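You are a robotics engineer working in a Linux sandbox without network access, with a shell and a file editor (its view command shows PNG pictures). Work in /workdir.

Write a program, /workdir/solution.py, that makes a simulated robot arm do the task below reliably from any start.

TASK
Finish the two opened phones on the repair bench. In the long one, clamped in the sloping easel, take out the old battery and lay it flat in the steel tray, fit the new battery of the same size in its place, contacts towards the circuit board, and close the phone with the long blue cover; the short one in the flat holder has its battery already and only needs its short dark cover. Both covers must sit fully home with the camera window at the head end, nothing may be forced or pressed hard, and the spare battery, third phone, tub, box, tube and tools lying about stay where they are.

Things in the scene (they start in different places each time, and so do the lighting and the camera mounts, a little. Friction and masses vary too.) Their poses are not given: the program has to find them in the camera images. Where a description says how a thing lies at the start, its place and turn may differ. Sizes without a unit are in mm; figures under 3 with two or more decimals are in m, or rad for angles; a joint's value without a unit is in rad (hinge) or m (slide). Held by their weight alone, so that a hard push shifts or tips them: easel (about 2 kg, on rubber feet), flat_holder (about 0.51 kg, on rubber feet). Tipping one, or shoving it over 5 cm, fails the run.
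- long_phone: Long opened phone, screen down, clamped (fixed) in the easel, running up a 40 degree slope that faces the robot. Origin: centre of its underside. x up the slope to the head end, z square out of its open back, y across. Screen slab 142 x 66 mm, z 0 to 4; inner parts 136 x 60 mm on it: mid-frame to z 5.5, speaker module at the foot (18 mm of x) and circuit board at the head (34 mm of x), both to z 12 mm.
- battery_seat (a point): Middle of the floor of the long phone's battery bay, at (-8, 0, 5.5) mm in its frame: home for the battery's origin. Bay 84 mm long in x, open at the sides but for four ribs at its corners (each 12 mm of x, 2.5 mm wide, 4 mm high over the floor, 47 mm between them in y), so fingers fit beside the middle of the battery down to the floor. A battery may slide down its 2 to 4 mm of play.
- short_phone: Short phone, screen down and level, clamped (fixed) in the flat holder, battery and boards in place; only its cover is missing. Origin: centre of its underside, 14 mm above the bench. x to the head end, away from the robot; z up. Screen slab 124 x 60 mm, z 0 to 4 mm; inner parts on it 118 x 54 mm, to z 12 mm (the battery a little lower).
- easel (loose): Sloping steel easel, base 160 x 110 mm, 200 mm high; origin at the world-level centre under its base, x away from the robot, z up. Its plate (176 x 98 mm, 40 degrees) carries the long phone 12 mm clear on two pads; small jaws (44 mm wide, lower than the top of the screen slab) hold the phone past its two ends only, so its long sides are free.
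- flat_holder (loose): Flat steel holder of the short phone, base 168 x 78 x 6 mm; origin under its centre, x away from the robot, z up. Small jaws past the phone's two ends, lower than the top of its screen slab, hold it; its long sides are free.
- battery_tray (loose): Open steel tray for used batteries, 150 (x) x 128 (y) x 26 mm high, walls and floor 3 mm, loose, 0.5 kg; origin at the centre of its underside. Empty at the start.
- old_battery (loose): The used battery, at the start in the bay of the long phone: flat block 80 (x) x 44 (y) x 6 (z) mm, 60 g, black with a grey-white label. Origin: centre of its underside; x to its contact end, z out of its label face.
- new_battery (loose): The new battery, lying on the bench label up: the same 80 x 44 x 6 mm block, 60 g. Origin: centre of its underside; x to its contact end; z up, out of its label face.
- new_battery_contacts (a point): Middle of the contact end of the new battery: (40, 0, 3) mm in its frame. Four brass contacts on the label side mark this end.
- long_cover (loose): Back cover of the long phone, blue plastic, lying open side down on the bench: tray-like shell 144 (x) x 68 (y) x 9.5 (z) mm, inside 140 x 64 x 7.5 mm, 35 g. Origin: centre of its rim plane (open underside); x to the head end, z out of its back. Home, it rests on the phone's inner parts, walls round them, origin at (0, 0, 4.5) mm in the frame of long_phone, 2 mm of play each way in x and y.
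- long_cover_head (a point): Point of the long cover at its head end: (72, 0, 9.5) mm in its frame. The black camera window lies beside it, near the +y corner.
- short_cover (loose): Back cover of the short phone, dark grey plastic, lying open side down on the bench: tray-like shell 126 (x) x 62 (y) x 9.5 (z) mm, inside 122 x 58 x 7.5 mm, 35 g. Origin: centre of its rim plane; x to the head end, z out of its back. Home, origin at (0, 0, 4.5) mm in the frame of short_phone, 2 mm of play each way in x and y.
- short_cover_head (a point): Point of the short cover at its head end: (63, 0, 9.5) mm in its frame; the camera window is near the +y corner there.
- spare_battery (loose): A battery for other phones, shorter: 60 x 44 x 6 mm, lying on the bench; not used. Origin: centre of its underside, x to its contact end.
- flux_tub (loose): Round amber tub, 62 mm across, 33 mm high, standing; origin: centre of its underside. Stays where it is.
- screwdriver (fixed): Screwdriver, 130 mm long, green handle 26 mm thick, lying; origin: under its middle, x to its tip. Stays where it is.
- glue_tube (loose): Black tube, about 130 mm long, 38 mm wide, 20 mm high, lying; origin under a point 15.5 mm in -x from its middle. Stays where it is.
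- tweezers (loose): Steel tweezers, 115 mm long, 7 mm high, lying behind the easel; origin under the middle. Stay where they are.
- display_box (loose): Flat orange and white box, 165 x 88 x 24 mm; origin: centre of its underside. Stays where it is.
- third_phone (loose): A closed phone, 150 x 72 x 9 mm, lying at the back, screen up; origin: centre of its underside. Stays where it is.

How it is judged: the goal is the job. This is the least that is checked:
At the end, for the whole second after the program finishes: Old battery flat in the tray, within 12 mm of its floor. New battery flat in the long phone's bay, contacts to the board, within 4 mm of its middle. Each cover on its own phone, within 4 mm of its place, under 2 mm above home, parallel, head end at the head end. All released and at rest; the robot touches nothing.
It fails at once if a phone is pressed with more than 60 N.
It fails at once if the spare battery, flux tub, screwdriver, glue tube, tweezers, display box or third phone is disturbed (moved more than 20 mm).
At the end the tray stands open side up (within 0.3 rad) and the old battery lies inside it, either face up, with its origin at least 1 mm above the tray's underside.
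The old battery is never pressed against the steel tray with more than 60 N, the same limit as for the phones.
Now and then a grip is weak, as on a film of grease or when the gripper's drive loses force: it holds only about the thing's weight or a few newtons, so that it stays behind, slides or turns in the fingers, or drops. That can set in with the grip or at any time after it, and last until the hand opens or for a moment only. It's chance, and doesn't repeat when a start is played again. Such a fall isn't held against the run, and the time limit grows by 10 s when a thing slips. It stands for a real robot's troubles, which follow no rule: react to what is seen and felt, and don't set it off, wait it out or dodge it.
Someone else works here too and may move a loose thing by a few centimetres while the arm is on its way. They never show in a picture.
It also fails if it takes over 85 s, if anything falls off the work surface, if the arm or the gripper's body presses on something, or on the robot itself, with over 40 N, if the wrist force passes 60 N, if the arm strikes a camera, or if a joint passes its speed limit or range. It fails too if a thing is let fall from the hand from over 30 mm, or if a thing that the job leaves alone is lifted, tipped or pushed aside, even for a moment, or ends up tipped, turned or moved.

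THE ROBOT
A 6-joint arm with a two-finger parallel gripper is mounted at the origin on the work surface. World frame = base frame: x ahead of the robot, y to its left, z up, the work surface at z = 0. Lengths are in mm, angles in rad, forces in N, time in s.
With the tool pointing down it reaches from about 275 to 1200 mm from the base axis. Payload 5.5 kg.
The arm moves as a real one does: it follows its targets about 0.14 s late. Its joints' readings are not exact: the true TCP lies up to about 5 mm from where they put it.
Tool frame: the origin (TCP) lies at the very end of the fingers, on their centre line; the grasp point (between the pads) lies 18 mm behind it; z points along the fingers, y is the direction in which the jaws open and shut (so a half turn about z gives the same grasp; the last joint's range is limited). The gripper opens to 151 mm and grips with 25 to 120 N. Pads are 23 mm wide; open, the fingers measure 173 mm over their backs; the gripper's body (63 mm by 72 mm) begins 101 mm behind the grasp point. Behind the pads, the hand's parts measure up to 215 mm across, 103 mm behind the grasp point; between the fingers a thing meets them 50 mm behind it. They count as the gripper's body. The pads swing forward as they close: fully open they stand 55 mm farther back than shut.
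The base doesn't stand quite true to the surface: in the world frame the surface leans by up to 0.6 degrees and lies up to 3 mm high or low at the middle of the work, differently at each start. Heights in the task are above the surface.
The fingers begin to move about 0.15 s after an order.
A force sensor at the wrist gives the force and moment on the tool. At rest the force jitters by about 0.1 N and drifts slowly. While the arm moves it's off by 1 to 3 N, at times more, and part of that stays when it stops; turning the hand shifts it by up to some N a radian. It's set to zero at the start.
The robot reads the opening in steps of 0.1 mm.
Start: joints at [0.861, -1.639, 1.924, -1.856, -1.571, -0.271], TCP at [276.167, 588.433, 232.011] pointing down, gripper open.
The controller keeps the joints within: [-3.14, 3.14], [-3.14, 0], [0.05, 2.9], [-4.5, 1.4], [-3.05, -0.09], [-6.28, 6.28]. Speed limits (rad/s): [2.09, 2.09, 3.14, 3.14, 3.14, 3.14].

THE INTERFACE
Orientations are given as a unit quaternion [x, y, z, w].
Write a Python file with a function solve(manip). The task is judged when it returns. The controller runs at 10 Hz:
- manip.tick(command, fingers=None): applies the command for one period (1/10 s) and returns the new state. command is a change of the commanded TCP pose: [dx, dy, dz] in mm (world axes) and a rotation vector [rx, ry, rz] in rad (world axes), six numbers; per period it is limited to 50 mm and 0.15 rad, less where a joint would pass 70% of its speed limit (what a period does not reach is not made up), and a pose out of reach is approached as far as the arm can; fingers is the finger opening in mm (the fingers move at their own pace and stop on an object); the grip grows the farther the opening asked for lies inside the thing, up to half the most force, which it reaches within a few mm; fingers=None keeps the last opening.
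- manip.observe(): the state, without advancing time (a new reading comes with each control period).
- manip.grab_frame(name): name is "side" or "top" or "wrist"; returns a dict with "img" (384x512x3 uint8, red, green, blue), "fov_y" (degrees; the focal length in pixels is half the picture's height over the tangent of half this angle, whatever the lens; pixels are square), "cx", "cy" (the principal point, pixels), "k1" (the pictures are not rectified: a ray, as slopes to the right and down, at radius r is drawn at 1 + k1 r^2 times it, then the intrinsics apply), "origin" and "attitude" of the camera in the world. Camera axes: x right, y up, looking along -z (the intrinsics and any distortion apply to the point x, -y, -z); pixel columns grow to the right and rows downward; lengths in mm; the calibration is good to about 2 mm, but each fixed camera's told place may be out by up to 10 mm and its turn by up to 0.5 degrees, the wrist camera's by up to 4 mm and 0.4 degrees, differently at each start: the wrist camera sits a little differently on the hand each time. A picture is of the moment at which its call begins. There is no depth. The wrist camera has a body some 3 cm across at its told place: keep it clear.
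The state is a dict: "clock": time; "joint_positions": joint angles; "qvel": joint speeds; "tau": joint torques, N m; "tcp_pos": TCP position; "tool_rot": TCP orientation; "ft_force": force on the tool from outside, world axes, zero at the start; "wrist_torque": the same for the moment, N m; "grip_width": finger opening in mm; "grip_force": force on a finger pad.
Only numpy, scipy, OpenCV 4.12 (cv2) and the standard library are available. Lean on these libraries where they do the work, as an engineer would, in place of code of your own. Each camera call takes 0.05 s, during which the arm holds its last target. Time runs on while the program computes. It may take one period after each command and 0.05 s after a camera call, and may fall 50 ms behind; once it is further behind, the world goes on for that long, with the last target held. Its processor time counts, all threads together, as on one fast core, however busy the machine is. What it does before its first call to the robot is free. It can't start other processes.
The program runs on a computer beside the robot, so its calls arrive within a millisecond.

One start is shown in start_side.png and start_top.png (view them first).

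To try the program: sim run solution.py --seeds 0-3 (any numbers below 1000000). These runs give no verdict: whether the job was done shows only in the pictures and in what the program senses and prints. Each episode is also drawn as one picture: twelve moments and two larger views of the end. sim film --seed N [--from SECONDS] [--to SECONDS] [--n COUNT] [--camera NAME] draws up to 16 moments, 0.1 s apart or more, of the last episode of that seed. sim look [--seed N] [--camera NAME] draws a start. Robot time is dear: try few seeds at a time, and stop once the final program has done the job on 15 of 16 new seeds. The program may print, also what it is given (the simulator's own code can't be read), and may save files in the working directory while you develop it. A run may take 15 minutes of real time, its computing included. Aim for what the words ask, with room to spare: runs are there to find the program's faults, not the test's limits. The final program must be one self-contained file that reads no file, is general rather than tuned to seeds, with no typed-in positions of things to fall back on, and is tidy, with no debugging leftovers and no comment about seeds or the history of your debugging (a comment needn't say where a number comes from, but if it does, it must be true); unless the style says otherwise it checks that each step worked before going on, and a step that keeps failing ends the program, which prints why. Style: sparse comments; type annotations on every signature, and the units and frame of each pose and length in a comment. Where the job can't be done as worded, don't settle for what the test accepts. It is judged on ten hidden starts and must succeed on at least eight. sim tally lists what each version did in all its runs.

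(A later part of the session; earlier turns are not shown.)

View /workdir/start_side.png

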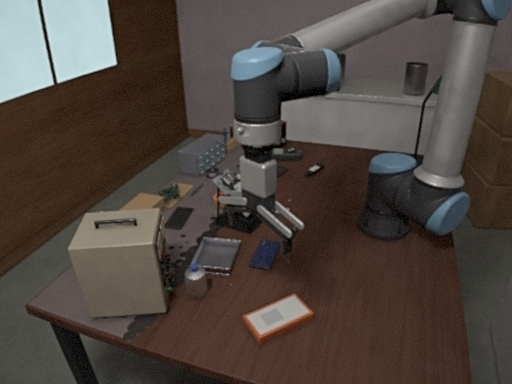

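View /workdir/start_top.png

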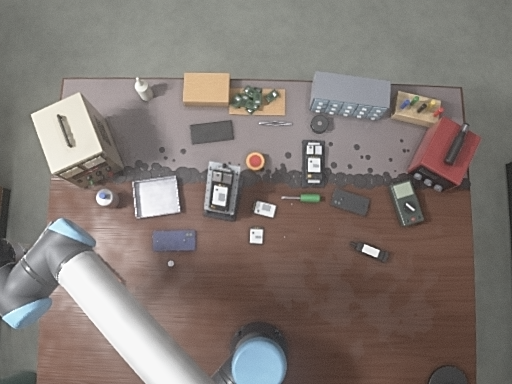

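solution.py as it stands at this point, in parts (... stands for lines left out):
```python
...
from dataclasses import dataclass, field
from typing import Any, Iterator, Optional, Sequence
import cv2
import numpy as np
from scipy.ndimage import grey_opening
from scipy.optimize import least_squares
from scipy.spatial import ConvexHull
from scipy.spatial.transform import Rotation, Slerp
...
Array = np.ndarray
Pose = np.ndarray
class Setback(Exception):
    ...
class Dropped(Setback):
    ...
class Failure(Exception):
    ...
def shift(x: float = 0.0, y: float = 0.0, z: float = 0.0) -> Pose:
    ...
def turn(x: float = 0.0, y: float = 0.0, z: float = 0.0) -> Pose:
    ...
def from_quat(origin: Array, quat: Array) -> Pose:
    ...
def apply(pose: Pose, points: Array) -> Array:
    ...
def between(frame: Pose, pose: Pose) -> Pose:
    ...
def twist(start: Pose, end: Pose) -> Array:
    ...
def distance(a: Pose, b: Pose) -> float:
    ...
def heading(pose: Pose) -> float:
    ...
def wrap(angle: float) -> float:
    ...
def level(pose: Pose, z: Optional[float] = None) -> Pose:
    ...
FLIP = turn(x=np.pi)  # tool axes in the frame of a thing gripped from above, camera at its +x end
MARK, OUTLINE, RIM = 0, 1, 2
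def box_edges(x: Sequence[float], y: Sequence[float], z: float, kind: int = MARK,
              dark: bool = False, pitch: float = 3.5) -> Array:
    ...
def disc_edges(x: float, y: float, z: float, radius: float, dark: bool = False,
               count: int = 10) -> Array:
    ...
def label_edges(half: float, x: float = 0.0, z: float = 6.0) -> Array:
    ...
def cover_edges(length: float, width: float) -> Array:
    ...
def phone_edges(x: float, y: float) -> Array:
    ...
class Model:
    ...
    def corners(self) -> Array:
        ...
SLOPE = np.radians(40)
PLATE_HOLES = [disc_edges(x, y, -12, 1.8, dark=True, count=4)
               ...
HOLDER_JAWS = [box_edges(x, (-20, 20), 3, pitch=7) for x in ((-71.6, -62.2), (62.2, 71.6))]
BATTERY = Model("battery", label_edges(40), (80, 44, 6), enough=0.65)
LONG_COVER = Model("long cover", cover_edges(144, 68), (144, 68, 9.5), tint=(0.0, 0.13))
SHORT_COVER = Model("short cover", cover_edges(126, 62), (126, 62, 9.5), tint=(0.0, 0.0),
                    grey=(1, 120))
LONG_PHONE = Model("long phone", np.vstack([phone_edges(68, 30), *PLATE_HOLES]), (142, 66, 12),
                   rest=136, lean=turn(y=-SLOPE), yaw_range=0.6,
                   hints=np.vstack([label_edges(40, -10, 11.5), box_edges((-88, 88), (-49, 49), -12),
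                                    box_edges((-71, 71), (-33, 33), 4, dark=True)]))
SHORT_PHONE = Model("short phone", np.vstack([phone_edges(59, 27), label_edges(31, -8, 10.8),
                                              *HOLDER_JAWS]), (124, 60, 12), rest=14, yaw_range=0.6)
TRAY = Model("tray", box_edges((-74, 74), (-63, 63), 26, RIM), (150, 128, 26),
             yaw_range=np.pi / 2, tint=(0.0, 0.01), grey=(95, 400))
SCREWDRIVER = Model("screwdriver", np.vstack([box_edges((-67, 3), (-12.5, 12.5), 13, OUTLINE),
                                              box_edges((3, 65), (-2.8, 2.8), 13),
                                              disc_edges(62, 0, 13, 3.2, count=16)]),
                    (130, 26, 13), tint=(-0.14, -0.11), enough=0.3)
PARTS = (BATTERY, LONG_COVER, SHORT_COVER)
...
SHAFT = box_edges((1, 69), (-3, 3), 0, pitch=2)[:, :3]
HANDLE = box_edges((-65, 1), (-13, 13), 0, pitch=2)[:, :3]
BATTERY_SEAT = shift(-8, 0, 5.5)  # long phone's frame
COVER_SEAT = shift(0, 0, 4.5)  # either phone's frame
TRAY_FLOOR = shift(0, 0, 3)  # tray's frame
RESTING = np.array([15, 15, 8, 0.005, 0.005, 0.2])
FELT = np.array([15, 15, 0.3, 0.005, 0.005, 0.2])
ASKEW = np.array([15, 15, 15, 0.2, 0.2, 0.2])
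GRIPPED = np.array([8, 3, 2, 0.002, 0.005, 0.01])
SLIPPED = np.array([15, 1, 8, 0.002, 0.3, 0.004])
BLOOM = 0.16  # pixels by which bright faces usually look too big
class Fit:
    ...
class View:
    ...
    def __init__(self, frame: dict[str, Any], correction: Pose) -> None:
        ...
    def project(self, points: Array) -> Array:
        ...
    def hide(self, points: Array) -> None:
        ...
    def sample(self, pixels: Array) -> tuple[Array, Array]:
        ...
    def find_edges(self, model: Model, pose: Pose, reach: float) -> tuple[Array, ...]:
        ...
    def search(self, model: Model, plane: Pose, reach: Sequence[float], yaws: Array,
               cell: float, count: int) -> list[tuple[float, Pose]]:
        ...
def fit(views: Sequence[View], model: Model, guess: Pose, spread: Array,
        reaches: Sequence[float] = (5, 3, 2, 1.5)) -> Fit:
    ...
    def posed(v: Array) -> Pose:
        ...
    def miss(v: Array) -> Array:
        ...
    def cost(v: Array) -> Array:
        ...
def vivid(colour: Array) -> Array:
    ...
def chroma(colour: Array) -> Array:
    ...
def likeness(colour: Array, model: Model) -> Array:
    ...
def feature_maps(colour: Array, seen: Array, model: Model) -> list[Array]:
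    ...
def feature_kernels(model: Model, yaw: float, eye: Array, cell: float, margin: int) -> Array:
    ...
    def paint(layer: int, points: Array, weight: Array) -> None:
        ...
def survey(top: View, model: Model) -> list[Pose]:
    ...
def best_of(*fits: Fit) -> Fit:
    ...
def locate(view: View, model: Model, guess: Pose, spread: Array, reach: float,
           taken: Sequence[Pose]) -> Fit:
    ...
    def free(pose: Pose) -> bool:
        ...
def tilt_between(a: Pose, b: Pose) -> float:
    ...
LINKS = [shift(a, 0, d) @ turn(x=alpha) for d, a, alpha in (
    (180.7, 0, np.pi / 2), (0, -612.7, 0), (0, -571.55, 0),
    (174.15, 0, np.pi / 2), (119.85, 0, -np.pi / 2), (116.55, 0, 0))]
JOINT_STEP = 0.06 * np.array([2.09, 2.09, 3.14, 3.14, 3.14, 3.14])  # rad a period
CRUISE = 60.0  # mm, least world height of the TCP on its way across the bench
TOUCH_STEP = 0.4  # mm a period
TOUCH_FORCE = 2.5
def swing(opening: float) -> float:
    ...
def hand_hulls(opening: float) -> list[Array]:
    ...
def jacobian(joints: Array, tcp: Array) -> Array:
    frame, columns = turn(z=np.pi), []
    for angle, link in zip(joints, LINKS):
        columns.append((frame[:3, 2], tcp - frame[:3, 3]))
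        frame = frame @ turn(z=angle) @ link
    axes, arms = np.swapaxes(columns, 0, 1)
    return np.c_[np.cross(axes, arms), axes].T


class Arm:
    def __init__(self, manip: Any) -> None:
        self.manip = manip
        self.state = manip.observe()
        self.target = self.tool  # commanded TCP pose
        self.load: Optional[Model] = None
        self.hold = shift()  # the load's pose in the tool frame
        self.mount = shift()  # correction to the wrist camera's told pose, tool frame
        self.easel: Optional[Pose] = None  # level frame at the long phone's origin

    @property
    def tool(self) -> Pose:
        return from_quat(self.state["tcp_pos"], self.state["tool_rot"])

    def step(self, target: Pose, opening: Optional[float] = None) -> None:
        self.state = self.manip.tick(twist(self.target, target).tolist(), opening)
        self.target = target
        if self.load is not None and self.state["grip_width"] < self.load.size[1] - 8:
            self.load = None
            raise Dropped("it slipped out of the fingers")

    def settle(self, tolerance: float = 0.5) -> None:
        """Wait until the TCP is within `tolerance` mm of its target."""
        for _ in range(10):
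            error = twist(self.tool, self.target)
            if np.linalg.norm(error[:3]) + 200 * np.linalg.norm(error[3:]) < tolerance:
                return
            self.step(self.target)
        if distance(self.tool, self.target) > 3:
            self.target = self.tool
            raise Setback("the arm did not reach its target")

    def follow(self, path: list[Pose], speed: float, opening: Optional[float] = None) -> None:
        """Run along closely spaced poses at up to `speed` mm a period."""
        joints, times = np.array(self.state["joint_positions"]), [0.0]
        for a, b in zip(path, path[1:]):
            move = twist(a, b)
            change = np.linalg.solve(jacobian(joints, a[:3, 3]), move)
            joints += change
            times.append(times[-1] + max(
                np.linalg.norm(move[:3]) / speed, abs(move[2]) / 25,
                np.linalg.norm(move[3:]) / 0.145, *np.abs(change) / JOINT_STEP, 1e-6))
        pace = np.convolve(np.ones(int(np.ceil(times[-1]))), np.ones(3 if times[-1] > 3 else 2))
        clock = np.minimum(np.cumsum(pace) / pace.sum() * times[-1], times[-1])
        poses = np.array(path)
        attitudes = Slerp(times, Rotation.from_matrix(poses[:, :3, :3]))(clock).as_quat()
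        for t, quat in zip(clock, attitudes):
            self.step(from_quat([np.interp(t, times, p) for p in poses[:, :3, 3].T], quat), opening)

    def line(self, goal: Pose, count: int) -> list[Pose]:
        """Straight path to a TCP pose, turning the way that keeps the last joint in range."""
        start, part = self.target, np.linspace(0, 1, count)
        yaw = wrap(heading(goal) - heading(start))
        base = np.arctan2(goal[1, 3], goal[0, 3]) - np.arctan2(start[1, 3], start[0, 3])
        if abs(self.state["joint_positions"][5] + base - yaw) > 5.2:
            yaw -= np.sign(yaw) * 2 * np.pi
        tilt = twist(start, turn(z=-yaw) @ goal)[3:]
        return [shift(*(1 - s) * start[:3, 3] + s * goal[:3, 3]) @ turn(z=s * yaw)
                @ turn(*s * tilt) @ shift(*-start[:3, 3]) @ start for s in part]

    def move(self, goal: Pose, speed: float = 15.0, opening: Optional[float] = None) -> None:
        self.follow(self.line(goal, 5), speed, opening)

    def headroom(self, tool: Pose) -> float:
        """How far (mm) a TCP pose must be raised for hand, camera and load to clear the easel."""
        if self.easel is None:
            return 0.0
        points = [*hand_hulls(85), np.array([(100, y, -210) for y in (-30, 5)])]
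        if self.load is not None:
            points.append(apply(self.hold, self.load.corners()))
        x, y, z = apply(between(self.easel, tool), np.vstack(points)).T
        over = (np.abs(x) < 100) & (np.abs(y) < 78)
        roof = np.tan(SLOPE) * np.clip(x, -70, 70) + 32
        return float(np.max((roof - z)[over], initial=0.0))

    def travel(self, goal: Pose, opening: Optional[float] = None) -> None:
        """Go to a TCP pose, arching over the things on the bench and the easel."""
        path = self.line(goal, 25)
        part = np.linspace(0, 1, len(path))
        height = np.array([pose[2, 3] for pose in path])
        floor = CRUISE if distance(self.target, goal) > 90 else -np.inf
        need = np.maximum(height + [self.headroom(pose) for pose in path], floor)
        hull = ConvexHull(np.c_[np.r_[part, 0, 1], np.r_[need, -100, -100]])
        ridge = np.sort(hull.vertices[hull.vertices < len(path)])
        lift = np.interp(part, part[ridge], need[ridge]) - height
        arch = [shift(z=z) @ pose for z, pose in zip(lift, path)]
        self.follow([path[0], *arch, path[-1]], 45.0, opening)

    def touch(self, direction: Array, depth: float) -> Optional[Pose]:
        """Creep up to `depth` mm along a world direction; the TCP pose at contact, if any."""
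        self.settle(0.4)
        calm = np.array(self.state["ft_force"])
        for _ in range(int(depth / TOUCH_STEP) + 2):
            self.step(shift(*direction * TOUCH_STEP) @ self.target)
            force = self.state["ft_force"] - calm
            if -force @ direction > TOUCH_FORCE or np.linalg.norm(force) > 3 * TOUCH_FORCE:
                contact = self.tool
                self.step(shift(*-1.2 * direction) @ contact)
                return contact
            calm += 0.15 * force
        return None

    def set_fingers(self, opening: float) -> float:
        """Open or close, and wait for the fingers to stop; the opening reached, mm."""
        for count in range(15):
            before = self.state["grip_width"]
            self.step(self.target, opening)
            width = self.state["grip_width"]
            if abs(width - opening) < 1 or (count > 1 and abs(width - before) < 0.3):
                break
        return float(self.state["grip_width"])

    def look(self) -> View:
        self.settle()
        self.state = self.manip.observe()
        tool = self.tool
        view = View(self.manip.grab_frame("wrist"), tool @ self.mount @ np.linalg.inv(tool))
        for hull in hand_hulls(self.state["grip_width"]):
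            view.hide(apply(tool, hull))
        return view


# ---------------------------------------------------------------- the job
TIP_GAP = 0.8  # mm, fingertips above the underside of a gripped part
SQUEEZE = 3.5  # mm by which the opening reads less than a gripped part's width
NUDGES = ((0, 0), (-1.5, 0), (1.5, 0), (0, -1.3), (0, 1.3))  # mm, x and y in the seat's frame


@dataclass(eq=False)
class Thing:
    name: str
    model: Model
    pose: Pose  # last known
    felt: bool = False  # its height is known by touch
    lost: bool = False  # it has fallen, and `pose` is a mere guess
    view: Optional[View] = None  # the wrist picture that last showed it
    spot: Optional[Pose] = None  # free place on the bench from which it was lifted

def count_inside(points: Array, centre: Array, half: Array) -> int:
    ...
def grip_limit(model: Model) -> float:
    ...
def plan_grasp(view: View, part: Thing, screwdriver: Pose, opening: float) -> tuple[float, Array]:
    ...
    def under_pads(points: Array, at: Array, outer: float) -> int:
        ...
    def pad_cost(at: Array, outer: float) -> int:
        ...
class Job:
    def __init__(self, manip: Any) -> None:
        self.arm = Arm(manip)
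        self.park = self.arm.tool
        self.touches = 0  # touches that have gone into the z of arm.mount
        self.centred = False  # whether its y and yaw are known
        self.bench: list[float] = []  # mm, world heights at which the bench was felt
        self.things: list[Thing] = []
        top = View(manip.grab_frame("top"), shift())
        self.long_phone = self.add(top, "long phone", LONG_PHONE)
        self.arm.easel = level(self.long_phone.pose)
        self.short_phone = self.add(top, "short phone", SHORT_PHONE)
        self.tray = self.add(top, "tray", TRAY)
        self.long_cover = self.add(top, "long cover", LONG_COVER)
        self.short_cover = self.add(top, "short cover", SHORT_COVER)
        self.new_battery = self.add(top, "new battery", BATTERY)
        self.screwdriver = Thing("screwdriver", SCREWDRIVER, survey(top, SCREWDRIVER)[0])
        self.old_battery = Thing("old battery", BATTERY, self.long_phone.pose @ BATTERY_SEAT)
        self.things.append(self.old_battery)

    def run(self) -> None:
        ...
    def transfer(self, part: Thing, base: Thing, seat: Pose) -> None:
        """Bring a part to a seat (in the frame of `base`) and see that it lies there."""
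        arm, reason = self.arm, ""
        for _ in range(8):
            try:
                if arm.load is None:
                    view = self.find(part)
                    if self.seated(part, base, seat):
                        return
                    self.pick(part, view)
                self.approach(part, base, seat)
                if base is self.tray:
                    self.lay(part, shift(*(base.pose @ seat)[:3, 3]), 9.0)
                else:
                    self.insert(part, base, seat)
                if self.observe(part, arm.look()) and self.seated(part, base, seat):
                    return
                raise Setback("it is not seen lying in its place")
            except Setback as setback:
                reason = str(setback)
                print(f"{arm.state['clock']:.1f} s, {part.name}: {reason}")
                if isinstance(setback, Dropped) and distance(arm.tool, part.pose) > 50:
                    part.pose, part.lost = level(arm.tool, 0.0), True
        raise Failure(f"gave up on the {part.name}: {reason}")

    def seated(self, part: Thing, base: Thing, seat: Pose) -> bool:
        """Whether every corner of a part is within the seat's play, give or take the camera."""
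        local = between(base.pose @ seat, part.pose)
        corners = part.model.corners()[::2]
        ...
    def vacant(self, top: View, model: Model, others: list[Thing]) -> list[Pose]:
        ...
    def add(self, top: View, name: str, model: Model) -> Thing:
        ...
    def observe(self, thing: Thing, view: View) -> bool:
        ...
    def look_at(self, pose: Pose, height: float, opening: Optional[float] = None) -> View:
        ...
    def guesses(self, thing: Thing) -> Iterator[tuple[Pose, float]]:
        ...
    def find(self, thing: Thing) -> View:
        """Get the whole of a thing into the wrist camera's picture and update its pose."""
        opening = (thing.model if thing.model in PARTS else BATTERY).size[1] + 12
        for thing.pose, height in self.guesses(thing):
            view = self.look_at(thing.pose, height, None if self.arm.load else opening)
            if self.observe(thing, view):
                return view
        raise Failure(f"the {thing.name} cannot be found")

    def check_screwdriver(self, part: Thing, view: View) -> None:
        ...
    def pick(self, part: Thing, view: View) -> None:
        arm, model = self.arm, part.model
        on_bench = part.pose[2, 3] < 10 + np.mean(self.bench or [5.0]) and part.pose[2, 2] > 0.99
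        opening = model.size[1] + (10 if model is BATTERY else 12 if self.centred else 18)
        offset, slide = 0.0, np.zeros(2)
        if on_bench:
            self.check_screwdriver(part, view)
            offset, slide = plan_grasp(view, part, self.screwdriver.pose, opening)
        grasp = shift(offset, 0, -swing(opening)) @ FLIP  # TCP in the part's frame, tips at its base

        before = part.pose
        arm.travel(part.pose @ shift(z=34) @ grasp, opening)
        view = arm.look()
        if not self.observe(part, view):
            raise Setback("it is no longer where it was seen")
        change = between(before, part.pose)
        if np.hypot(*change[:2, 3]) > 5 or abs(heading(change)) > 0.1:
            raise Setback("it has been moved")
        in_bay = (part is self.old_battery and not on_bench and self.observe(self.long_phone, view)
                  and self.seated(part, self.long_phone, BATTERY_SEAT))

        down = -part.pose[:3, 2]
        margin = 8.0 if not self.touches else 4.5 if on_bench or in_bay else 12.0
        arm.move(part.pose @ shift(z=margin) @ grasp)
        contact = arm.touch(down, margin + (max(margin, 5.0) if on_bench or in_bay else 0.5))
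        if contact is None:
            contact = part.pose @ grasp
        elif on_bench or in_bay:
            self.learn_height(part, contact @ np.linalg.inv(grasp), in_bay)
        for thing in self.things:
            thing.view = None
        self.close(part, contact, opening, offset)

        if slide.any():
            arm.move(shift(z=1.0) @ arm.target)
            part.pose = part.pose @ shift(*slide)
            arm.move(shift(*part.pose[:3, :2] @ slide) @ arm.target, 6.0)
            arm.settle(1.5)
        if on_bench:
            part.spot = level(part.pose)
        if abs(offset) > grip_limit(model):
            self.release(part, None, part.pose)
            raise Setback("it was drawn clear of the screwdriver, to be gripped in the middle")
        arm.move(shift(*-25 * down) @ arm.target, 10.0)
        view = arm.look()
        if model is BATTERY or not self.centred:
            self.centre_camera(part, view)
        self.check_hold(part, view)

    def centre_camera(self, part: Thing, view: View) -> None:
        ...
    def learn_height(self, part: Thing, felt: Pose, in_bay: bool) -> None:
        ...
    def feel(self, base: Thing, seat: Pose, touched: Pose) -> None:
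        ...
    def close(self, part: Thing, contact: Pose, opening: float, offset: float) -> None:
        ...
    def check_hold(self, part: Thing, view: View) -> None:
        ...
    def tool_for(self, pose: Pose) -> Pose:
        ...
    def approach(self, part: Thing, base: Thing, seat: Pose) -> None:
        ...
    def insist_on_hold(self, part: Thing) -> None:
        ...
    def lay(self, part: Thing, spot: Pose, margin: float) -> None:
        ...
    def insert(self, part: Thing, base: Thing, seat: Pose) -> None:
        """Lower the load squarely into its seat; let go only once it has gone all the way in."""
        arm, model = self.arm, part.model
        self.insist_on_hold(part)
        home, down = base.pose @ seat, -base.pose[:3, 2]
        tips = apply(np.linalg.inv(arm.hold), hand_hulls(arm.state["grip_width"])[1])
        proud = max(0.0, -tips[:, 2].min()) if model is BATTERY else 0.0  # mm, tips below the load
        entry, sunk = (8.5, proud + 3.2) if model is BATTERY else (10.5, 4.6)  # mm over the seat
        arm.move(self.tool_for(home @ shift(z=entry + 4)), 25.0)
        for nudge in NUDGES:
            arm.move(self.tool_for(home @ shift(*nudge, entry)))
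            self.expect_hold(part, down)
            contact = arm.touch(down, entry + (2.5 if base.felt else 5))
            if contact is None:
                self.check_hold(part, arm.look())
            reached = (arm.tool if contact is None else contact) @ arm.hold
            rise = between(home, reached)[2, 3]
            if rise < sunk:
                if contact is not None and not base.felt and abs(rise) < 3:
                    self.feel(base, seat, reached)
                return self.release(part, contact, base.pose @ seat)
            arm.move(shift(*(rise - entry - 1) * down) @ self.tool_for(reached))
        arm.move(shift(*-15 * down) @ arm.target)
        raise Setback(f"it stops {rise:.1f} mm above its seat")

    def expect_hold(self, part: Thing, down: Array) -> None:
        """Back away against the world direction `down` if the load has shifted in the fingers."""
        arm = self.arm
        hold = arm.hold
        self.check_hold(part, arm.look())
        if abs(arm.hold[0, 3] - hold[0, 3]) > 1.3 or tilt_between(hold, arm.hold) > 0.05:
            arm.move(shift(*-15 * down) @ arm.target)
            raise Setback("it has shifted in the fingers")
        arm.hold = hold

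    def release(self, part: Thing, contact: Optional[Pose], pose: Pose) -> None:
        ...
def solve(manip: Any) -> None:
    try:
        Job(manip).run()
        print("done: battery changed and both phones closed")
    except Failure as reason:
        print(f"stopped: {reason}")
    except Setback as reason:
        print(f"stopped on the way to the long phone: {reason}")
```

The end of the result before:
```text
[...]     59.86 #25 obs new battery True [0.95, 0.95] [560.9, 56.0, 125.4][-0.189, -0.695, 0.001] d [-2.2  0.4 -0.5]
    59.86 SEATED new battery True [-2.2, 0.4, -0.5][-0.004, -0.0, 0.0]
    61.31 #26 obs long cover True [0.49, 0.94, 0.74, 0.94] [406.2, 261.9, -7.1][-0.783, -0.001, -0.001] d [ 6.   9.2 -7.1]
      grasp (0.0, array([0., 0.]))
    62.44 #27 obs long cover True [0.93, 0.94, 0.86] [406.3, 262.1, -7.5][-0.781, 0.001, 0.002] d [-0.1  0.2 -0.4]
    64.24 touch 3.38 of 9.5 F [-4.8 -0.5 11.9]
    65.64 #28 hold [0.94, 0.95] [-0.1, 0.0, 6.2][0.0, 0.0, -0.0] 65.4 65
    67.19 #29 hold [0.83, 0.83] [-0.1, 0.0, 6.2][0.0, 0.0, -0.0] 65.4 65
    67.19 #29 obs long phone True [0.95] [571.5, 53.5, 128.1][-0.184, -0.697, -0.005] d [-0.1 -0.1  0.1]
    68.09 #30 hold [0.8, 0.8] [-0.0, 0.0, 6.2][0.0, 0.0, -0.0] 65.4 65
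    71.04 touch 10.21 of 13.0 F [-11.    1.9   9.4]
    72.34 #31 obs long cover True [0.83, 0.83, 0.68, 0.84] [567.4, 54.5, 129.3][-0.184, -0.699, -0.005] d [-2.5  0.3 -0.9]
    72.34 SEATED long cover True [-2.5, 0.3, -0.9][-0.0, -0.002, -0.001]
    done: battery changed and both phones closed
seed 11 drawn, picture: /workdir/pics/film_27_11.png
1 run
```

```bash
cd /workdir; python3 - <<'E'
s=open('solution.py').read()
def rep(a,b):
    global s
    assert s.count(a)==1,(a,s.count(a)); s=s.replace(a,b)
rep('''        arm.move(shift(*-15 * down) @ arm.target)
        raise Setback(f"it stops {rise:.1f} mm above its seat")''','''        arm.move(shift(*-25 * down) @ arm.target)
        self.lay(part, part.spot, 5.0)
        raise Setback(f"it stopped {rise:.1f} mm above its seat and was laid down")''')
rep('''        arm.move(self.tool_for(home @ shift(z=entry + 4)), 25.0)
''','''        if not self.hold_felt:
            entry, sunk = entry + 3, sunk + 2.5
        arm.move(self.tool_for(home @ shift(z=entry + 4)), 25.0)
''')
rep("if contact is not None and not base.felt and abs(rise) < 3:","if contact is not None and self.hold_felt and not base.felt and abs(rise) < 3:")
rep('''        if contact is None:
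            contact = part.pose @ grasp
        elif on_bench or in_bay:
            self.learn_height''','''        self.hold_felt = contact is not None and (on_bench or in_bay)
        if contact is None:
            contact = part.pose @ grasp
        if self.hold_felt:
            self.learn_height''')
rep("        self.bench: list[float]","        self.hold_felt = False  # whether the load's height in the fingers was set by touch\n        self.bench: list[float]")
rep('''                if isinstance(setback, Dropped) and distance(arm.tool, part.pose) > 50:
                    part.pose, part.lost = level(arm.tool, 0.0), True
''','''                if isinstance(setback, Dropped) and distance(arm.tool, part.pose) > 50:
                    home = base.pose @ seat
                    part.pose = home if distance(arm.tool, home) < 90 else level(arm.tool, 0.0)
                    part.lost = True
''')
rep('''        for _ in range(8):
            try:
                if arm.load is None:
                    view = self.find(part)
                    if self.seated(part, base, seat):
                        return
''','''        for _ in range(7):
            try:
                if arm.load is None:
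                    view = self.find(part)
                    if self.seated(part, base, seat):
                        break
''')
rep('''self.seated(part, base, seat):
                    return
                raise Setback("it is not''','''self.seated(part, base, seat):
                    break
                raise Setback("it is not''')
rep('''        raise Failure(f"gave up on the {part.name}: {reason}")
''','''        else:
            raise Failure(f"gave up on the {part.name}: {reason}")
        x, y = between(base.pose @ seat, part.pose)[:2, 3]
        print(f"{arm.state['clock']:.1f} s, {part.name}: in place, {x:+.1f} and {y:+.1f} mm from "
              f"the middle of its seat")
''')
rep('''    spot: Optional[Pose] = None  # free place on the bench from which it was lifted
''','''    spot: Pose = field(init=False)  # free place on the bench from which it was lifted

    def __post_init__(self) -> None:
        self.spot = self.pose
''')
rep('''        for thing.pose, height in self.guesses(thing):
            view = self.look_at(thing.pose,''','''        for guess, height in self.guesses(thing):
            thing.pose = guess
            view = self.look_at(guess,''')
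rep('''    except Failure as reason:
        print(f"stopped: {reason}")
    except Setback as reason:
        print(f"stopped on the way to the long phone: {reason}")''','''    except (Failure, Setback) as reason:
        print(f"stopped: {reason}")''')
open('solution.py','w').write(s)
E
cat solution.py; awk 'length>100' solution.py
```

```text
"""Change the long phone's battery and close both phones.

The top camera finds things roughly, the wrist camera fits edge models to them, touch sets heights.
Lengths are in mm, angles in rad, forces in N. A Pose is a 4 x 4 matrix; it maps a thing's own
frame (as in the task) to the world frame unless a comment names another frame.
"""
from dataclasses import dataclass, field
from typing import Any, Iterator, Optional, Sequence

import cv2
import numpy as np
from scipy.ndimage import grey_opening
from scipy.optimize import least_squares
from scipy.spatial import ConvexHull
from scipy.spatial.transform import Rotation, Slerp

cv2.setNumThreads(1)

Array = np.ndarray
Pose = np.ndarray


class Setback(Exception):
    """A step went wrong in a way that another try may mend."""


class Dropped(Setback):
    """The load has left the fingers."""


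class Failure(Exception):
    """The job cannot be finished."""


# ---------------------------------------------------------------- geometry

def shift(x: float = 0.0, y: float = 0.0, z: float = 0.0) -> Pose:
    pose = np.eye(4)
    pose[:3, 3] = x, y, z
    return pose


def turn(x: float = 0.0, y: float = 0.0, z: float = 0.0) -> Pose:
    """Rotation by a rotation vector, rad."""
    pose = np.eye(4)
    pose[:3, :3] = cv2.Rodrigues(np.array([x, y, z], float))[0]
    return pose


def from_quat(origin: Array, quat: Array) -> Pose:
    return shift(*origin) @ turn(*Rotation.from_quat(quat).as_rotvec())


def apply(pose: Pose, points: Array) -> Array:
    return points @ pose[:3, :3].T + pose[:3, 3]


def between(frame: Pose, pose: Pose) -> Pose:
    """`pose` expressed in `frame`."""
    return np.linalg.inv(frame) @ pose


def twist(start: Pose, end: Pose) -> Array:
    """Translation (mm) and rotation vector (rad) from start to end, world axes."""
    spin = Rotation.from_matrix(end[:3, :3] @ start[:3, :3].T).as_rotvec()
    return np.r_[end[:3, 3] - start[:3, 3], spin]


def distance(a: Pose, b: Pose) -> float:
    return float(np.linalg.norm(a[:3, 3] - b[:3, 3]))


def heading(pose: Pose) -> float:
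    return float(np.arctan2(pose[1, 0], pose[0, 0]))


def wrap(angle: float) -> float:
    return (angle + np.pi) % (2 * np.pi) - np.pi


def level(pose: Pose, z: Optional[float] = None) -> Pose:
    """The level pose of the same place and heading, at world height z if given."""
    return shift(*pose[:2, 3], pose[2, 3] if z is None else z) @ turn(z=heading(pose))


FLIP = turn(x=np.pi)  # tool axes in the frame of a thing gripped from above, camera at its +x end


# ---------------------------------------------------------------- models
# An edge is a row of a point (mm, model frame), a unit normal and a kind. A MARK gets darker
# along its normal; an OUTLINE leaves the thing's own colour; a RIM is any change of colour.
MARK, OUTLINE, RIM = 0, 1, 2


def box_edges(x: Sequence[float], y: Sequence[float], z: float, kind: int = MARK,
              dark: bool = False, pitch: float = 3.5) -> Array:
    rows = []
    for axis, (across, along) in enumerate(((x, y), (y, x))):
        count = max(1, round((along[1] - along[0] - 3) / pitch))
        for side, at in zip((-1, 1), across):
            for t in np.linspace(along[0] + 1, along[1] - 1, 2 * count + 1)[1::2]:
                row = np.array([t, t, z, 0, 0, 0, kind])
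                row[axis], row[3 + axis] = at, -side if dark else side
                rows.append(row)
    return np.array(rows)


def disc_edges(x: float, y: float, z: float, radius: float, dark: bool = False,
               count: int = 10) -> Array:
    angle = np.arange(count) * 2 * np.pi / count
    out = np.c_[np.cos(angle), np.sin(angle), np.zeros(count)]
    return np.c_[out * radius + (x, y, z), -out if dark else out, np.full(count, MARK)]


def label_edges(half: float, x: float = 0.0, z: float = 6.0) -> Array:
    """Label, text block, code square and contacts of a battery of length 2 * half."""
    edges = np.vstack([
        box_edges((3.5 - half, half - 9.6), (-21, 21), z),
        box_edges((19 - half, half - 31), (-17.2, 4.8), z, dark=True),
        box_edges((half - 26.4, half - 17.4), (7.4, 16.4), z, dark=True),
        box_edges((half - 7, half - 3), (-11, 11), z, pitch=5)])
    edges[:, 0] += x
    return edges


def cover_edges(length: float, width: float) -> Array:
    x, y = length / 2, width / 2
    lenses = [disc_edges(x - back, y - 15, 9.5, 4.5, count=18) for back in (13.6, 25.6)]
    return np.vstack([box_edges((-x, x), (-y, y), 9.5, OUTLINE, pitch=3), *lenses])


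def phone_edges(x: float, y: float) -> Array:
    """Shields, camera and brass plate on inner parts of half length x and half width y."""
    return np.vstack([
        box_edges((x - 31.7, x - 0.3), (2.5, y - 0.55), 11.7, pitch=2.5),
        box_edges((x - 31.7, x - 0.3), (0.55 - y, -2.5), 11.7, pitch=2.5),
        disc_edges(x - 8, y / 2, 12.3, 4.3, dark=True),
        box_edges((4.5 - x, 13.5 - x), (y - 20, y - 7.8), 12)])


@dataclass(frozen=True, eq=False)
class Model:
    name: str
    edges: Array
    size: tuple[float, float, float]  # mm, model frame; the last is the height of the face seen
    rest: float = 0.0  # mm, origin above the bench
    lean: Pose = field(default_factory=shift)  # model frame in its level frame
    yaw_range: float = np.pi  # rad, either side of world x
    tint: Optional[tuple[float, float]] = None  # chroma of a plain face
    grey: tuple[float, float] = (1, 255)  # usual range of the plain face's grey level
    enough: float = 0.55  # least fit score that counts as seen
    hints: Array = field(default_factory=lambda: np.empty((0, 7)))  # edges for searching only

    def corners(self) -> Array:
        x, y, z = self.size
        return np.array([(i * x / 2, j * y / 2, k * z)
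                         for i in (-1, 1) for j in (-1, 1) for k in (0, 1)])


SLOPE = np.radians(40)
PLATE_HOLES = [disc_edges(x, y, -12, 1.8, dark=True, count=4)
               for x in range(-70, 71, 28) for y in (-43, 43)]
HOLDER_JAWS = [box_edges(x, (-20, 20), 3, pitch=7) for x in ((-71.6, -62.2), (62.2, 71.6))]

BATTERY = Model("battery", label_edges(40), (80, 44, 6), enough=0.65)
LONG_COVER = Model("long cover", cover_edges(144, 68), (144, 68, 9.5), tint=(0.0, 0.13))
SHORT_COVER = Model("short cover", cover_edges(126, 62), (126, 62, 9.5), tint=(0.0, 0.0),
                    grey=(1, 120))
LONG_PHONE = Model("long phone", np.vstack([phone_edges(68, 30), *PLATE_HOLES]), (142, 66, 12),
                   rest=136, lean=turn(y=-SLOPE), yaw_range=0.6,
                   hints=np.vstack([label_edges(40, -10, 11.5), box_edges((-88, 88), (-49, 49), -12),
                                    box_edges((-71, 71), (-33, 33), 4, dark=True)]))
SHORT_PHONE = Model("short phone", np.vstack([phone_edges(59, 27), label_edges(31, -8, 10.8),
                                              *HOLDER_JAWS]), (124, 60, 12), rest=14, yaw_range=0.6)
TRAY = Model("tray", box_edges((-74, 74), (-63, 63), 26, RIM), (150, 128, 26),
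             yaw_range=np.pi / 2, tint=(0.0, 0.01), grey=(95, 400))
SCREWDRIVER = Model("screwdriver", np.vstack([box_edges((-67, 3), (-12.5, 12.5), 13, OUTLINE),
                                              box_edges((3, 65), (-2.8, 2.8), 13),
                                              disc_edges(62, 0, 13, 3.2, count=16)]),
                    (130, 26, 13), tint=(-0.14, -0.11), enough=0.3)
PARTS = (BATTERY, LONG_COVER, SHORT_COVER)

# Points on the screwdriver's outline, mm, its own frame; a battery fits under the shaft.
SHAFT = box_edges((1, 69), (-3, 3), 0, pitch=2)[:, :3]
HANDLE = box_edges((-65, 1), (-13, 13), 0, pitch=2)[:, :3]

BATTERY_SEAT = shift(-8, 0, 5.5)  # long phone's frame
COVER_SEAT = shift(0, 0, 4.5)  # either phone's frame
TRAY_FLOOR = shift(0, 0, 3)  # tray's frame


# ---------------------------------------------------------------- vision
# Spread of a fitted pose about its guess: x, y, z (mm) and turns about them (rad), in the
# model's frame without its lean.
RESTING = np.array([15, 15, 8, 0.005, 0.005, 0.2])
FELT = np.array([15, 15, 0.3, 0.005, 0.005, 0.2])
ASKEW = np.array([15, 15, 15, 0.2, 0.2, 0.2])
GRIPPED = np.array([8, 3, 2, 0.002, 0.005, 0.01])
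SLIPPED = np.array([15, 1, 8, 0.002, 0.3, 0.004])
BLOOM = 0.16  # pixels by which bright faces usually look too big


@dataclass
class Fit:
    pose: Pose
    score: float  # 0 to 1, share of the edges in sight that the last view shows in place
    weakest: float  # the same for the worst of the four sides


class View:
    """One picture with its camera model and a mask of what is in sight."""

    def __init__(self, frame: dict[str, Any], correction: Pose) -> None:
        self.image = cv2.GaussianBlur(frame["img"].astype(np.float32), (0, 0), 0.6)
        self.camera = correction @ from_quat(frame["origin"], frame["attitude"]) @ FLIP
        self.focal = len(self.image) / 2 / np.tan(np.radians(frame["fov_y"]) / 2)  # pixels
        self.centre = np.array([frame["cx"], frame["cy"]])
        self.k1 = frame["k1"]
        self.open = np.zeros(self.image.shape[:2], np.uint8)
        self.open[3:-3, 3:-3] = 1

    def project(self, points: Array) -> Array:
        """World points (mm) to pixels."""
        local = (points - self.camera[:3, 3]) @ self.camera[:3, :3]
        ray = local[..., :2] / np.maximum(local[..., 2:], 1.0)
        radius2 = np.minimum((ray * ray).sum(-1, keepdims=True), 1.5)
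        return self.centre + self.focal * ray * (1 + self.k1 * radius2)

    def hide(self, points: Array) -> None:
        """Mask what lies behind the hull of some world points (mm)."""
        hull = cv2.convexHull(np.round(self.project(points)).astype(np.int32))
        cv2.fillConvexPoly(self.open, hull, 0)
        cv2.polylines(self.open, [hull], True, 0, 5)

    def sample(self, pixels: Array) -> tuple[Array, Array]:
        """Colours and in-sight flags at a 2-D array of pixels."""
        pixels = pixels.astype(np.float32)
        return (cv2.remap(self.image, pixels, None, cv2.INTER_CUBIC),
                cv2.remap(self.open, pixels, None, cv2.INTER_NEAREST) > 0)

    def find_edges(self, model: Model, pose: Pose, reach: float) -> tuple[Array, ...]:
        """Per model edge: nearest picture edge and normal (pixels), found flag, in-sight flag."""
        points, normals, kind = model.edges[:, :3], model.edges[:, 3:6], model.edges[:, 6:]
        pixel = self.project(apply(pose, points))
        along = self.project(apply(pose, points + np.cross((0, 0, 1), normals))) - pixel
        along /= np.linalg.norm(along, axis=1, keepdims=True) + 1e-9
        across = along[:, ::-1] * (-1, 1)
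        steps = np.arange(-reach - 2, reach + 2.1, 0.5)
        line = pixel[:, None] + steps[:, None] * across[:, None]
        colour = vivid(sum(self.sample(line + k * along[:, None])[0] for k in (-1, 0, 1)) / 3)
        change = colour[:, 2:] - colour[:, :-2]
        matt = grey_opening(colour, (1, 7, 1))  # without the glint along a bevel
        foreign = np.linalg.norm(matt - matt[:, :2].mean(1, keepdims=True), axis=2)
        slope = np.select([kind == MARK, kind == OUTLINE],
                          [-change.mean(2), (foreign[:, 2:] - foreign[:, :-2]) / np.sqrt(3)],
                          np.linalg.norm(change, axis=2) / np.sqrt(3))
        left, mid, right = slope[:, :-2], slope[:, 1:-1], slope[:, 2:]
        steps = steps[2:-2]
        peak = np.where((mid >= left) & (mid >= right) & (mid > 4), mid, 0)
        best = np.arange(len(pixel)), np.argmax(
            np.sqrt(peak) * np.exp(-0.5 * (steps / reach) ** 2), axis=1)
        bend = np.minimum(left[best] - 2 * mid[best] + right[best], -1e-6)
        offset = steps[best[1]] + np.clip(0.25 * (left[best] - right[best]) / bend, -0.5, 0.5)
        seen = self.sample(pixel[None])[1][0]
        return pixel + offset[:, None] * across, across, seen & (peak[best] > 0), seen

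    def search(self, model: Model, plane: Pose, reach: Sequence[float], yaws: Array,
               cell: float, count: int) -> list[tuple[float, Pose]]:
        """Strengths and poses of the best places for a model within `reach` (mm in x, y) of the origin of a plane."""
        face = plane @ shift(z=model.size[2])
        margin = int(np.hypot(*model.size[:2]) / 2 / cell) + 12
        nx, ny = (int(r / cell) for r in reach)
        x, y = np.meshgrid(*(np.arange(-n - margin, n + margin + 1) * cell for n in (nx, ny)))
        colour, seen = self.sample(self.project(apply(face, np.dstack([x, y, 0 * x]))))
        maps = feature_maps(colour, seen, model)
        eye = between(face, self.camera)[:3, 3]
        best = np.full((2 * ny + 1, 2 * nx + 1), -np.inf, np.float32)
        best_yaw = np.zeros(best.shape)
        for yaw in yaws:
            kernels = feature_kernels(model, yaw, eye, cell, margin)
            score = sum(cv2.matchTemplate(m, k, cv2.TM_CCORR)
                        for m, k in zip(maps, kernels) if k.any())
            best_yaw[score > best] = yaw
            best = np.maximum(best, score)
        poses = []
        for _ in range(count):
            _, strength, _, (col, row) = cv2.minMaxLoc(best)
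            poses.append((strength, plane @ shift((col - nx) * cell, (row - ny) * cell)
                          @ turn(z=best_yaw[row, col]) @ model.lean))
            cv2.circle(best, (col, row), int(45 / cell), -1.0, -1)
        return poses


def fit(views: Sequence[View], model: Model, guess: Pose, spread: Array,
        reaches: Sequence[float] = (5, 3, 2, 1.5)) -> Fit:
    """Refine a pose on the pictures' edges, searching `reaches` pixels from the model's.

    Besides the pose, it estimates by how many pixels marks and each side's outline look too big.
    """
    points, kind = model.edges[:, :3], model.edges[:, 6]
    sides = model.edges[:, 3:5] @ np.array([(1, -1, 0, 0), (0, 0, 1, -1)]) > 0.99
    swell = np.c_[0.1 * (kind == MARK), 0.25 * sides * (kind == OUTLINE)[:, None]]
    upright = guess @ model.lean.T

    def posed(v: Array) -> Pose:
        return upright @ shift(*v[:3] * spread[:3]) @ turn(*v[3:6] * spread[3:]) @ model.lean

    def miss(v: Array) -> Array:
        world = apply(posed(v), points)
        pixels = np.array([view.project(world) for view in views])
        return ((pixels - edge) * across).sum(2) + BLOOM + swell @ v[6:]

    def cost(v: Array) -> Array:
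        error = miss(v)[found] / (0.2 * reach)
        return np.r_[0.6 * np.sign(error) * np.sqrt(np.log1p(error * error)), v]

    v = np.zeros(11)
    for reach in reaches:
        edge, across, found, seen = map(
            np.array, zip(*(view.find_edges(model, posed(v), reach) for view in views)))
        if found.sum() < 20:
            return Fit(guess, 0.0, 0.0)
        v = least_squares(cost, v, method="lm", max_nfev=50, ftol=1e-3).x
    hits = (found * np.exp(-0.5 * (miss(v) / np.where(kind == RIM, 1.2, 0.6)) ** 2))[-1]
    in_sight = [side for side in sides.T & seen[-1] if side.sum() > 5]
    return Fit(posed(v), hits.sum() / max(seen[-1].sum(), 0.3 * len(kind)),
               min((hits[side].mean() for side in in_sight), default=0.0))
< truncated lines 328-765 >
...f thing is self.long_phone:
            self.arm.easel = level(thing.pose)
        return True

    def look_at(self, pose: Pose, height: float, opening: Optional[float] = None) -> View:
        """Take a picture from `height` mm over a pose, with the fingers out of the way."""
        arm = self.arm
        goal = pose @ shift(-45, 0, height) @ FLIP
        goal[:2, 3] *= max(1.0, 300 / np.hypot(*goal[:2, 3]))
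        arm.travel(shift(z=arm.headroom(goal)) @ goal, opening)
        return arm.look()

    def guesses(self, thing: Thing) -> Iterator[tuple[Pose, float]]:
        """Poses and heights (mm) to look from: where it was, then as the top camera suggests."""
        arm = self.arm
        yield thing.pose, 150.0 if thing.lost else 70.0
        if thing.model in PARTS and thing.pose[2, 2] < 0.9:
            thing.lost = True
            yield level(self.long_phone.pose, 0.0) @ shift(-150), 150.0
        arm.travel(shift(z=max(0.0, self.park[2, 3] - arm.target[2, 3])) @ arm.target)
        arm.travel(self.park)
        arm.settle(5.0)
        top = View(arm.manip.grab_frame("top"), shift())
        for pose in self.vacant(top, thing.model, [t for t in self.things if t is not thing])[:3]:
            yield level(pose, thing.pose[2, 3]) @ thing.model.lean if thing.felt else pose, 130.0

    def find(self, thing: Thing) -> View:
        """Get the whole of a thing into the wrist camera's picture and update its pose."""
        opening = (thing.model if thing.model in PARTS else BATTERY).size[1] + 12
        for guess, height in self.guesses(thing):
            thing.pose = guess
            view = self.look_at(guess, height, None if self.arm.load else opening)
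            if self.observe(thing, view):
                return view
        raise Failure(f"the {thing.name} cannot be found")

    def check_screwdriver(self, part: Thing, view: View) -> None:
        """Fix the screwdriver's pose with the wrist camera if it lies close to a part."""
        tool = self.screwdriver
        outline = apply(between(part.pose, tool.pose), np.vstack([SHAFT, HANDLE]))
        near = count_inside(outline, np.zeros(2), np.array(part.model.size[:2]) / 2 + (35, 50))
        if not near or tool.view is not None:
            return
        tool.pose, tool.felt = level(tool.pose, part.pose[2, 3]), True
        if not self.observe(tool, view):
            over = shift(*tool.pose[:3, 3]) @ turn(z=heading(self.arm.target))
            if not self.observe(tool, self.look_at(over, 90.0)):
                raise Setback("the screwdriver next to it is not seen")

    # ------------------------------------------------------------ picking

    def pick(self, part: Thing, view: View) -> None:
        arm, model = self.arm, part.model
        on_bench = part.pose[2, 3] < 10 + np.mean(self.bench or [5.0]) and part.pose[2, 2] > 0.99
        opening = model.size[1] + (10 if model is BATTERY else 12 if self.centred else 18)
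        offset, slide = 0.0, np.zeros(2)
        if on_bench:
            self.check_screwdriver(part, view)
            offset, slide = plan_grasp(view, part, self.screwdriver.pose, opening)
        grasp = shift(offset, 0, -swing(opening)) @ FLIP  # TCP in the part's frame, tips at its base

        before = part.pose
        arm.travel(part.pose @ shift(z=34) @ grasp, opening)
        view = arm.look()
        if not self.observe(part, view):
            raise Setback("it is no longer where it was seen")
        change = between(before, part.pose)
        if np.hypot(*change[:2, 3]) > 5 or abs(heading(change)) > 0.1:
            raise Setback("it has been moved")
        in_bay = (part is self.old_battery and not on_bench and self.observe(self.long_phone, view)
                  and self.seated(part, self.long_phone, BATTERY_SEAT))

        down = -part.pose[:3, 2]
        margin = 8.0 if not self.touches else 4.5 if on_bench or in_bay else 12.0
        arm.move(part.pose @ shift(z=margin) @ grasp)
        contact = arm.touch(down, margin + (max(margin, 5.0) if on_bench or in_bay else 0.5))
        self.hold_felt = contact is not None and (on_bench or in_bay)
        if contact is None:
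            contact = part.pose @ grasp
        if self.hold_felt:
            self.learn_height(part, contact @ np.linalg.inv(grasp), in_bay)
        for thing in self.things:
            thing.view = None
        self.close(part, contact, opening, offset)

        if slide.any():
            arm.move(shift(z=1.0) @ arm.target)
            part.pose = part.pose @ shift(*slide)
            arm.move(shift(*part.pose[:3, :2] @ slide) @ arm.target, 6.0)
            arm.settle(1.5)
        if on_bench:
            part.spot = level(part.pose)
        if abs(offset) > grip_limit(model):
            self.release(part, None, part.pose)
            raise Setback("it was drawn clear of the screwdriver, to be gripped in the middle")
        arm.move(shift(*-25 * down) @ arm.target, 10.0)
        view = arm.look()
        if model is BATTERY or not self.centred:
            self.centre_camera(part, view)
        self.check_hold(part, view)

    def centre_camera(self, part: Thing, view: View) -> None:
        """The fingers centre and align a part, so any y or yaw seen in it is the camera's error."""
        arm = self.arm
        held = arm.tool @ arm.hold
        result = fit([view], part.model, held, GRIPPED, (7, 5, 3, 2, 1.5))
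        if result.score > 0.7:
            seen = between(held, result.pose)
            centring = turn(z=heading(seen)) @ shift(y=seen[1, 3])
            view.camera = arm.tool @ centring @ between(arm.tool, view.camera)
            arm.mount, self.centred = centring @ arm.mount, True

    def learn_height(self, part: Thing, felt: Pose, in_bay: bool) -> None:
        """Use the pose that touch gives a part to correct the camera and the height of its rest."""
        error = between(part.pose, felt)[2, 3]
        if self.touches and abs(error) > 4:
            return
        self.touches += 1
        self.arm.mount = shift(z=-error / self.touches) @ self.arm.mount
        part.pose = felt
        if in_bay:
            self.feel(self.long_phone, BATTERY_SEAT, felt)
        else:
            self.bench.append(felt[2, 3])

    def feel(self, base: Thing, seat: Pose, touched: Pose) -> None:
        """Set the height of a base from the pose at which a part's underside met its seat."""
        base.pose = base.pose @ shift(z=between(base.pose @ seat, touched)[2, 3])
        base.felt = True

    def close(self, part: Thing, contact: Pose, opening: float, offset: float) -> None:
        """Grip from the TCP pose `contact`, backing off by as much as the pads swing forward."""
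        arm, width = self.arm, part.model.size[1]
        arm.step(contact @ shift(z=swing(width) - swing(opening) - TIP_GAP))
        arm.step(arm.target, width + 1)
        arm.step(arm.target)
        arm.step(arm.target @ shift(z=swing(width - SQUEEZE) - swing(width) - 0.3), width - 12)
        reached = arm.set_fingers(width - 12)
        if not -SQUEEZE - 3 < reached - width < 2:
            arm.set_fingers(opening)
            arm.move(arm.target @ shift(z=-30))
            raise Setback(f"the fingers closed to {reached:.1f} mm")
        arm.load, arm.hold = part.model, shift(-offset, 0, TIP_GAP - swing(reached)) @ FLIP

    def check_hold(self, part: Thing, view: View) -> None:
        """Measure how the part sits in the fingers and mask it in the view."""
        arm, model = self.arm, part.model
        guess = arm.tool @ arm.hold
        firm = fit([view], model, guess, GRIPPED, (7, 5, 3, 2, 1.5))
        seen = between(guess, firm.pose)

        # Between the pads the part can only slide in x and z and turn about y.
        slipped = fit([view], model, guess @ shift(seen[0, 3], 0, seen[2, 3]), SLIPPED)
        for pitches in ((-0.3, 0.0, 0.3), (-0.6, 0.6), (-0.9, 0.9)):
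            if max(firm.score, slipped.score) < model.enough + 0.08:
                slipped = best_of(slipped, *(
                    fit([view], model, guess @ shift(x) @ turn(y=pitch), SLIPPED, (9, 5, 3, 1.5))
                    for x in (-18, 0, 18) for pitch in pitches))
        if max(firm.score, slipped.score) < model.enough - 0.1:
            raise Setback("it is not seen in the fingers")
        if slipped.score > firm.score + (0.08 if tilt_between(slipped.pose, guess) > 0.05 else 0.15):
            arm.hold = between(arm.tool, slipped.pose)
        else:
            x, y, z = seen[:3, 3]
            doubt = 2.0 if model is BATTERY else 3.5  # mm, error of a height from one picture
            arm.hold = arm.hold @ shift(x, 0.0 if self.centred else y, z if abs(z) > doubt else 0.0)
        view.hide(apply(arm.tool @ arm.hold, model.corners()))

    # ------------------------------------------------------------ placing

    def tool_for(self, pose: Pose) -> Pose:
        """TCP pose that puts the load at a pose."""
        return pose @ np.linalg.inv(self.arm.hold)

    def approach(self, part: Thing, base: Thing, seat: Pose) -> None:
        """Stop short of the seat, where one picture shows both the load and the base."""
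        arm = self.arm
        aside = 0.0 if base.felt else 45.0  # mm, a second viewpoint gives the depth
        for _ in range(5):
            before, hold = base.pose, arm.hold
            if base is self.tray:
                arm.travel(shift(*base.pose[:3, 3] + (-85, 0, 100)) @ FLIP)
            else:
                self.insist_on_hold(part)
                back = 30 if part.model is BATTERY else 60  # mm, seat's frame
                arm.travel(self.tool_for(base.pose @ seat @ shift(-back, aside, 32 + aside / 4)))
            view = arm.look()
            self.check_hold(part, view)
            if not self.observe(base, view):
                self.find(base)
            elif not aside and distance(before, base.pose) < 30 and tilt_between(hold, arm.hold) < 0.05:
                return
            aside = 0.0
        raise Setback(f"it could not be lined up with the {base.name}")

    def insist_on_hold(self, part: Thing) -> None:
        """Lay the part back on the bench if it sits too badly in the fingers to be fitted."""
        hold = self.arm.hold
        if tilt_between(hold, FLIP) > 0.15 or abs(hold[0, 3]) > grip_limit(part.model) + 2:
            self.lay(part, part.spot, 5.0)
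            raise Setback("it sat badly in the fingers and was laid down")

    def lay(self, part: Thing, spot: Pose, margin: float) -> None:
        """Lay the load on a level spot whose height is known to `margin` mm."""
        arm = self.arm
        pitch = np.clip(twist(FLIP, arm.hold)[4], -0.4, 0.4)
        tool = spot @ FLIP @ turn(y=-pitch) @ shift(*-arm.hold[:3, 3])
        points = np.vstack([apply(arm.hold, part.model.corners()),
                            *hand_hulls(arm.state["grip_width"])])
        tool = shift(z=spot[2, 3] - apply(tool, points)[:, 2].min()) @ tool
        arm.travel(shift(z=42) @ tool)
        arm.move(shift(z=margin) @ tool)
        contact = arm.touch(np.array([0.0, 0.0, -1.0]), 2 * margin + 2)
        self.release(part, contact, shift(*(arm.tool @ arm.hold)[:2, 3], spot[2, 3]) @ turn(z=heading(spot)))

    def insert(self, part: Thing, base: Thing, seat: Pose) -> None:
        """Lower the load squarely into its seat; let go only once it has gone all the way in."""
        arm, model = self.arm, part.model
        self.insist_on_hold(part)
        home, down = base.pose @ seat, -base.pose[:3, 2]
        tips = apply(np.linalg.inv(arm.hold), hand_hulls(arm.state["grip_width"])[1])
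        proud = max(0.0, -tips[:, 2].min()) if model is BATTERY else 0.0  # mm, tips below the load
        entry, sunk = (8.5, proud + 3.2) if model is BATTERY else (10.5, 4.6)  # mm over the seat
        if not self.hold_felt:
            entry, sunk = entry + 3, sunk + 2.5
        arm.move(self.tool_for(home @ shift(z=entry + 4)), 25.0)
        for nudge in NUDGES:
            arm.move(self.tool_for(home @ shift(*nudge, entry)))
            self.expect_hold(part, down)
            contact = arm.touch(down, entry + (2.5 if base.felt else 5))
            if contact is None:
                self.check_hold(part, arm.look())
            reached = (arm.tool if contact is None else contact) @ arm.hold
            rise = between(home, reached)[2, 3]
            if rise < sunk:
                if contact is not None and self.hold_felt and not base.felt and abs(rise) < 3:
                    self.feel(base, seat, reached)
                return self.release(part, contact, base.pose @ seat)
            arm.move(shift(*(rise - entry - 1) * down) @ self.tool_for(reached))
        arm.move(shift(*-25 * down) @ arm.target)
        self.lay(part, part.spot, 5.0)
        raise Setback(f"it stopped {rise:.1f} mm above its seat and was laid down")

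    def expect_hold(self, part: Thing, down: Array) -> None:
        """Back away against the world direction `down` if the load has shifted in the fingers."""
        arm = self.arm
        hold = arm.hold
        self.check_hold(part, arm.look())
        if abs(arm.hold[0, 3] - hold[0, 3]) > 1.3 or tilt_between(hold, arm.hold) > 0.05:
            arm.move(shift(*-15 * down) @ arm.target)
            raise Setback("it has shifted in the fingers")
        arm.hold = hold

    def release(self, part: Thing, contact: Optional[Pose], pose: Pose) -> None:
        """Let go of a part, expected to come to rest at `pose`, and draw back to see it."""
        arm = self.arm
        if contact is not None:
            arm.step(shift(*0.3 * pose[:3, 2]) @ contact)
        part.pose, arm.load = pose, None
        arm.set_fingers(part.model.size[1] + (10 if part.model is BATTERY else 14))
        arm.follow([arm.target, shift(*15 * pose[:3, 2]) @ arm.target,
                    shift(*pose[:3, :3] @ (-10, 0, 42)) @ arm.target], 12.0)


def solve(manip: Any) -> None:
    try:
        Job(manip).run()
        print("done: battery changed and both phones closed")
    except (Failure, Setback) as reason:
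        print(f"stopped: {reason}")
                   hints=np.vstack([label_edges(40, -10, 11.5), box_edges((-88, 88), (-49, 49), -12),
        """Strengths and poses of the best places for a model within `reach` (mm in x, y) of the origin of a plane."""
        return sum(count_inside(points, at + (0, side * (half[1] + size[1])), size) for side in (-1, 1))
        return under_pads(clutter, at, outer) + 300 * under_pads(np.vstack([shaft, handle]), at, outer)
        grasp = shift(offset, 0, -swing(opening)) @ FLIP  # TCP in the part's frame, tips at its base
        if slipped.score > firm.score + (0.08 if tilt_between(slipped.pose, guess) > 0.05 else 0.15):
            elif not aside and distance(before, base.pose) < 30 and tilt_between(hold, arm.hold) < 0.05:
        self.release(part, contact, shift(*(arm.tool @ arm.hold)[:2, 3], spot[2, 3]) @ turn(z=heading(spot)))
```

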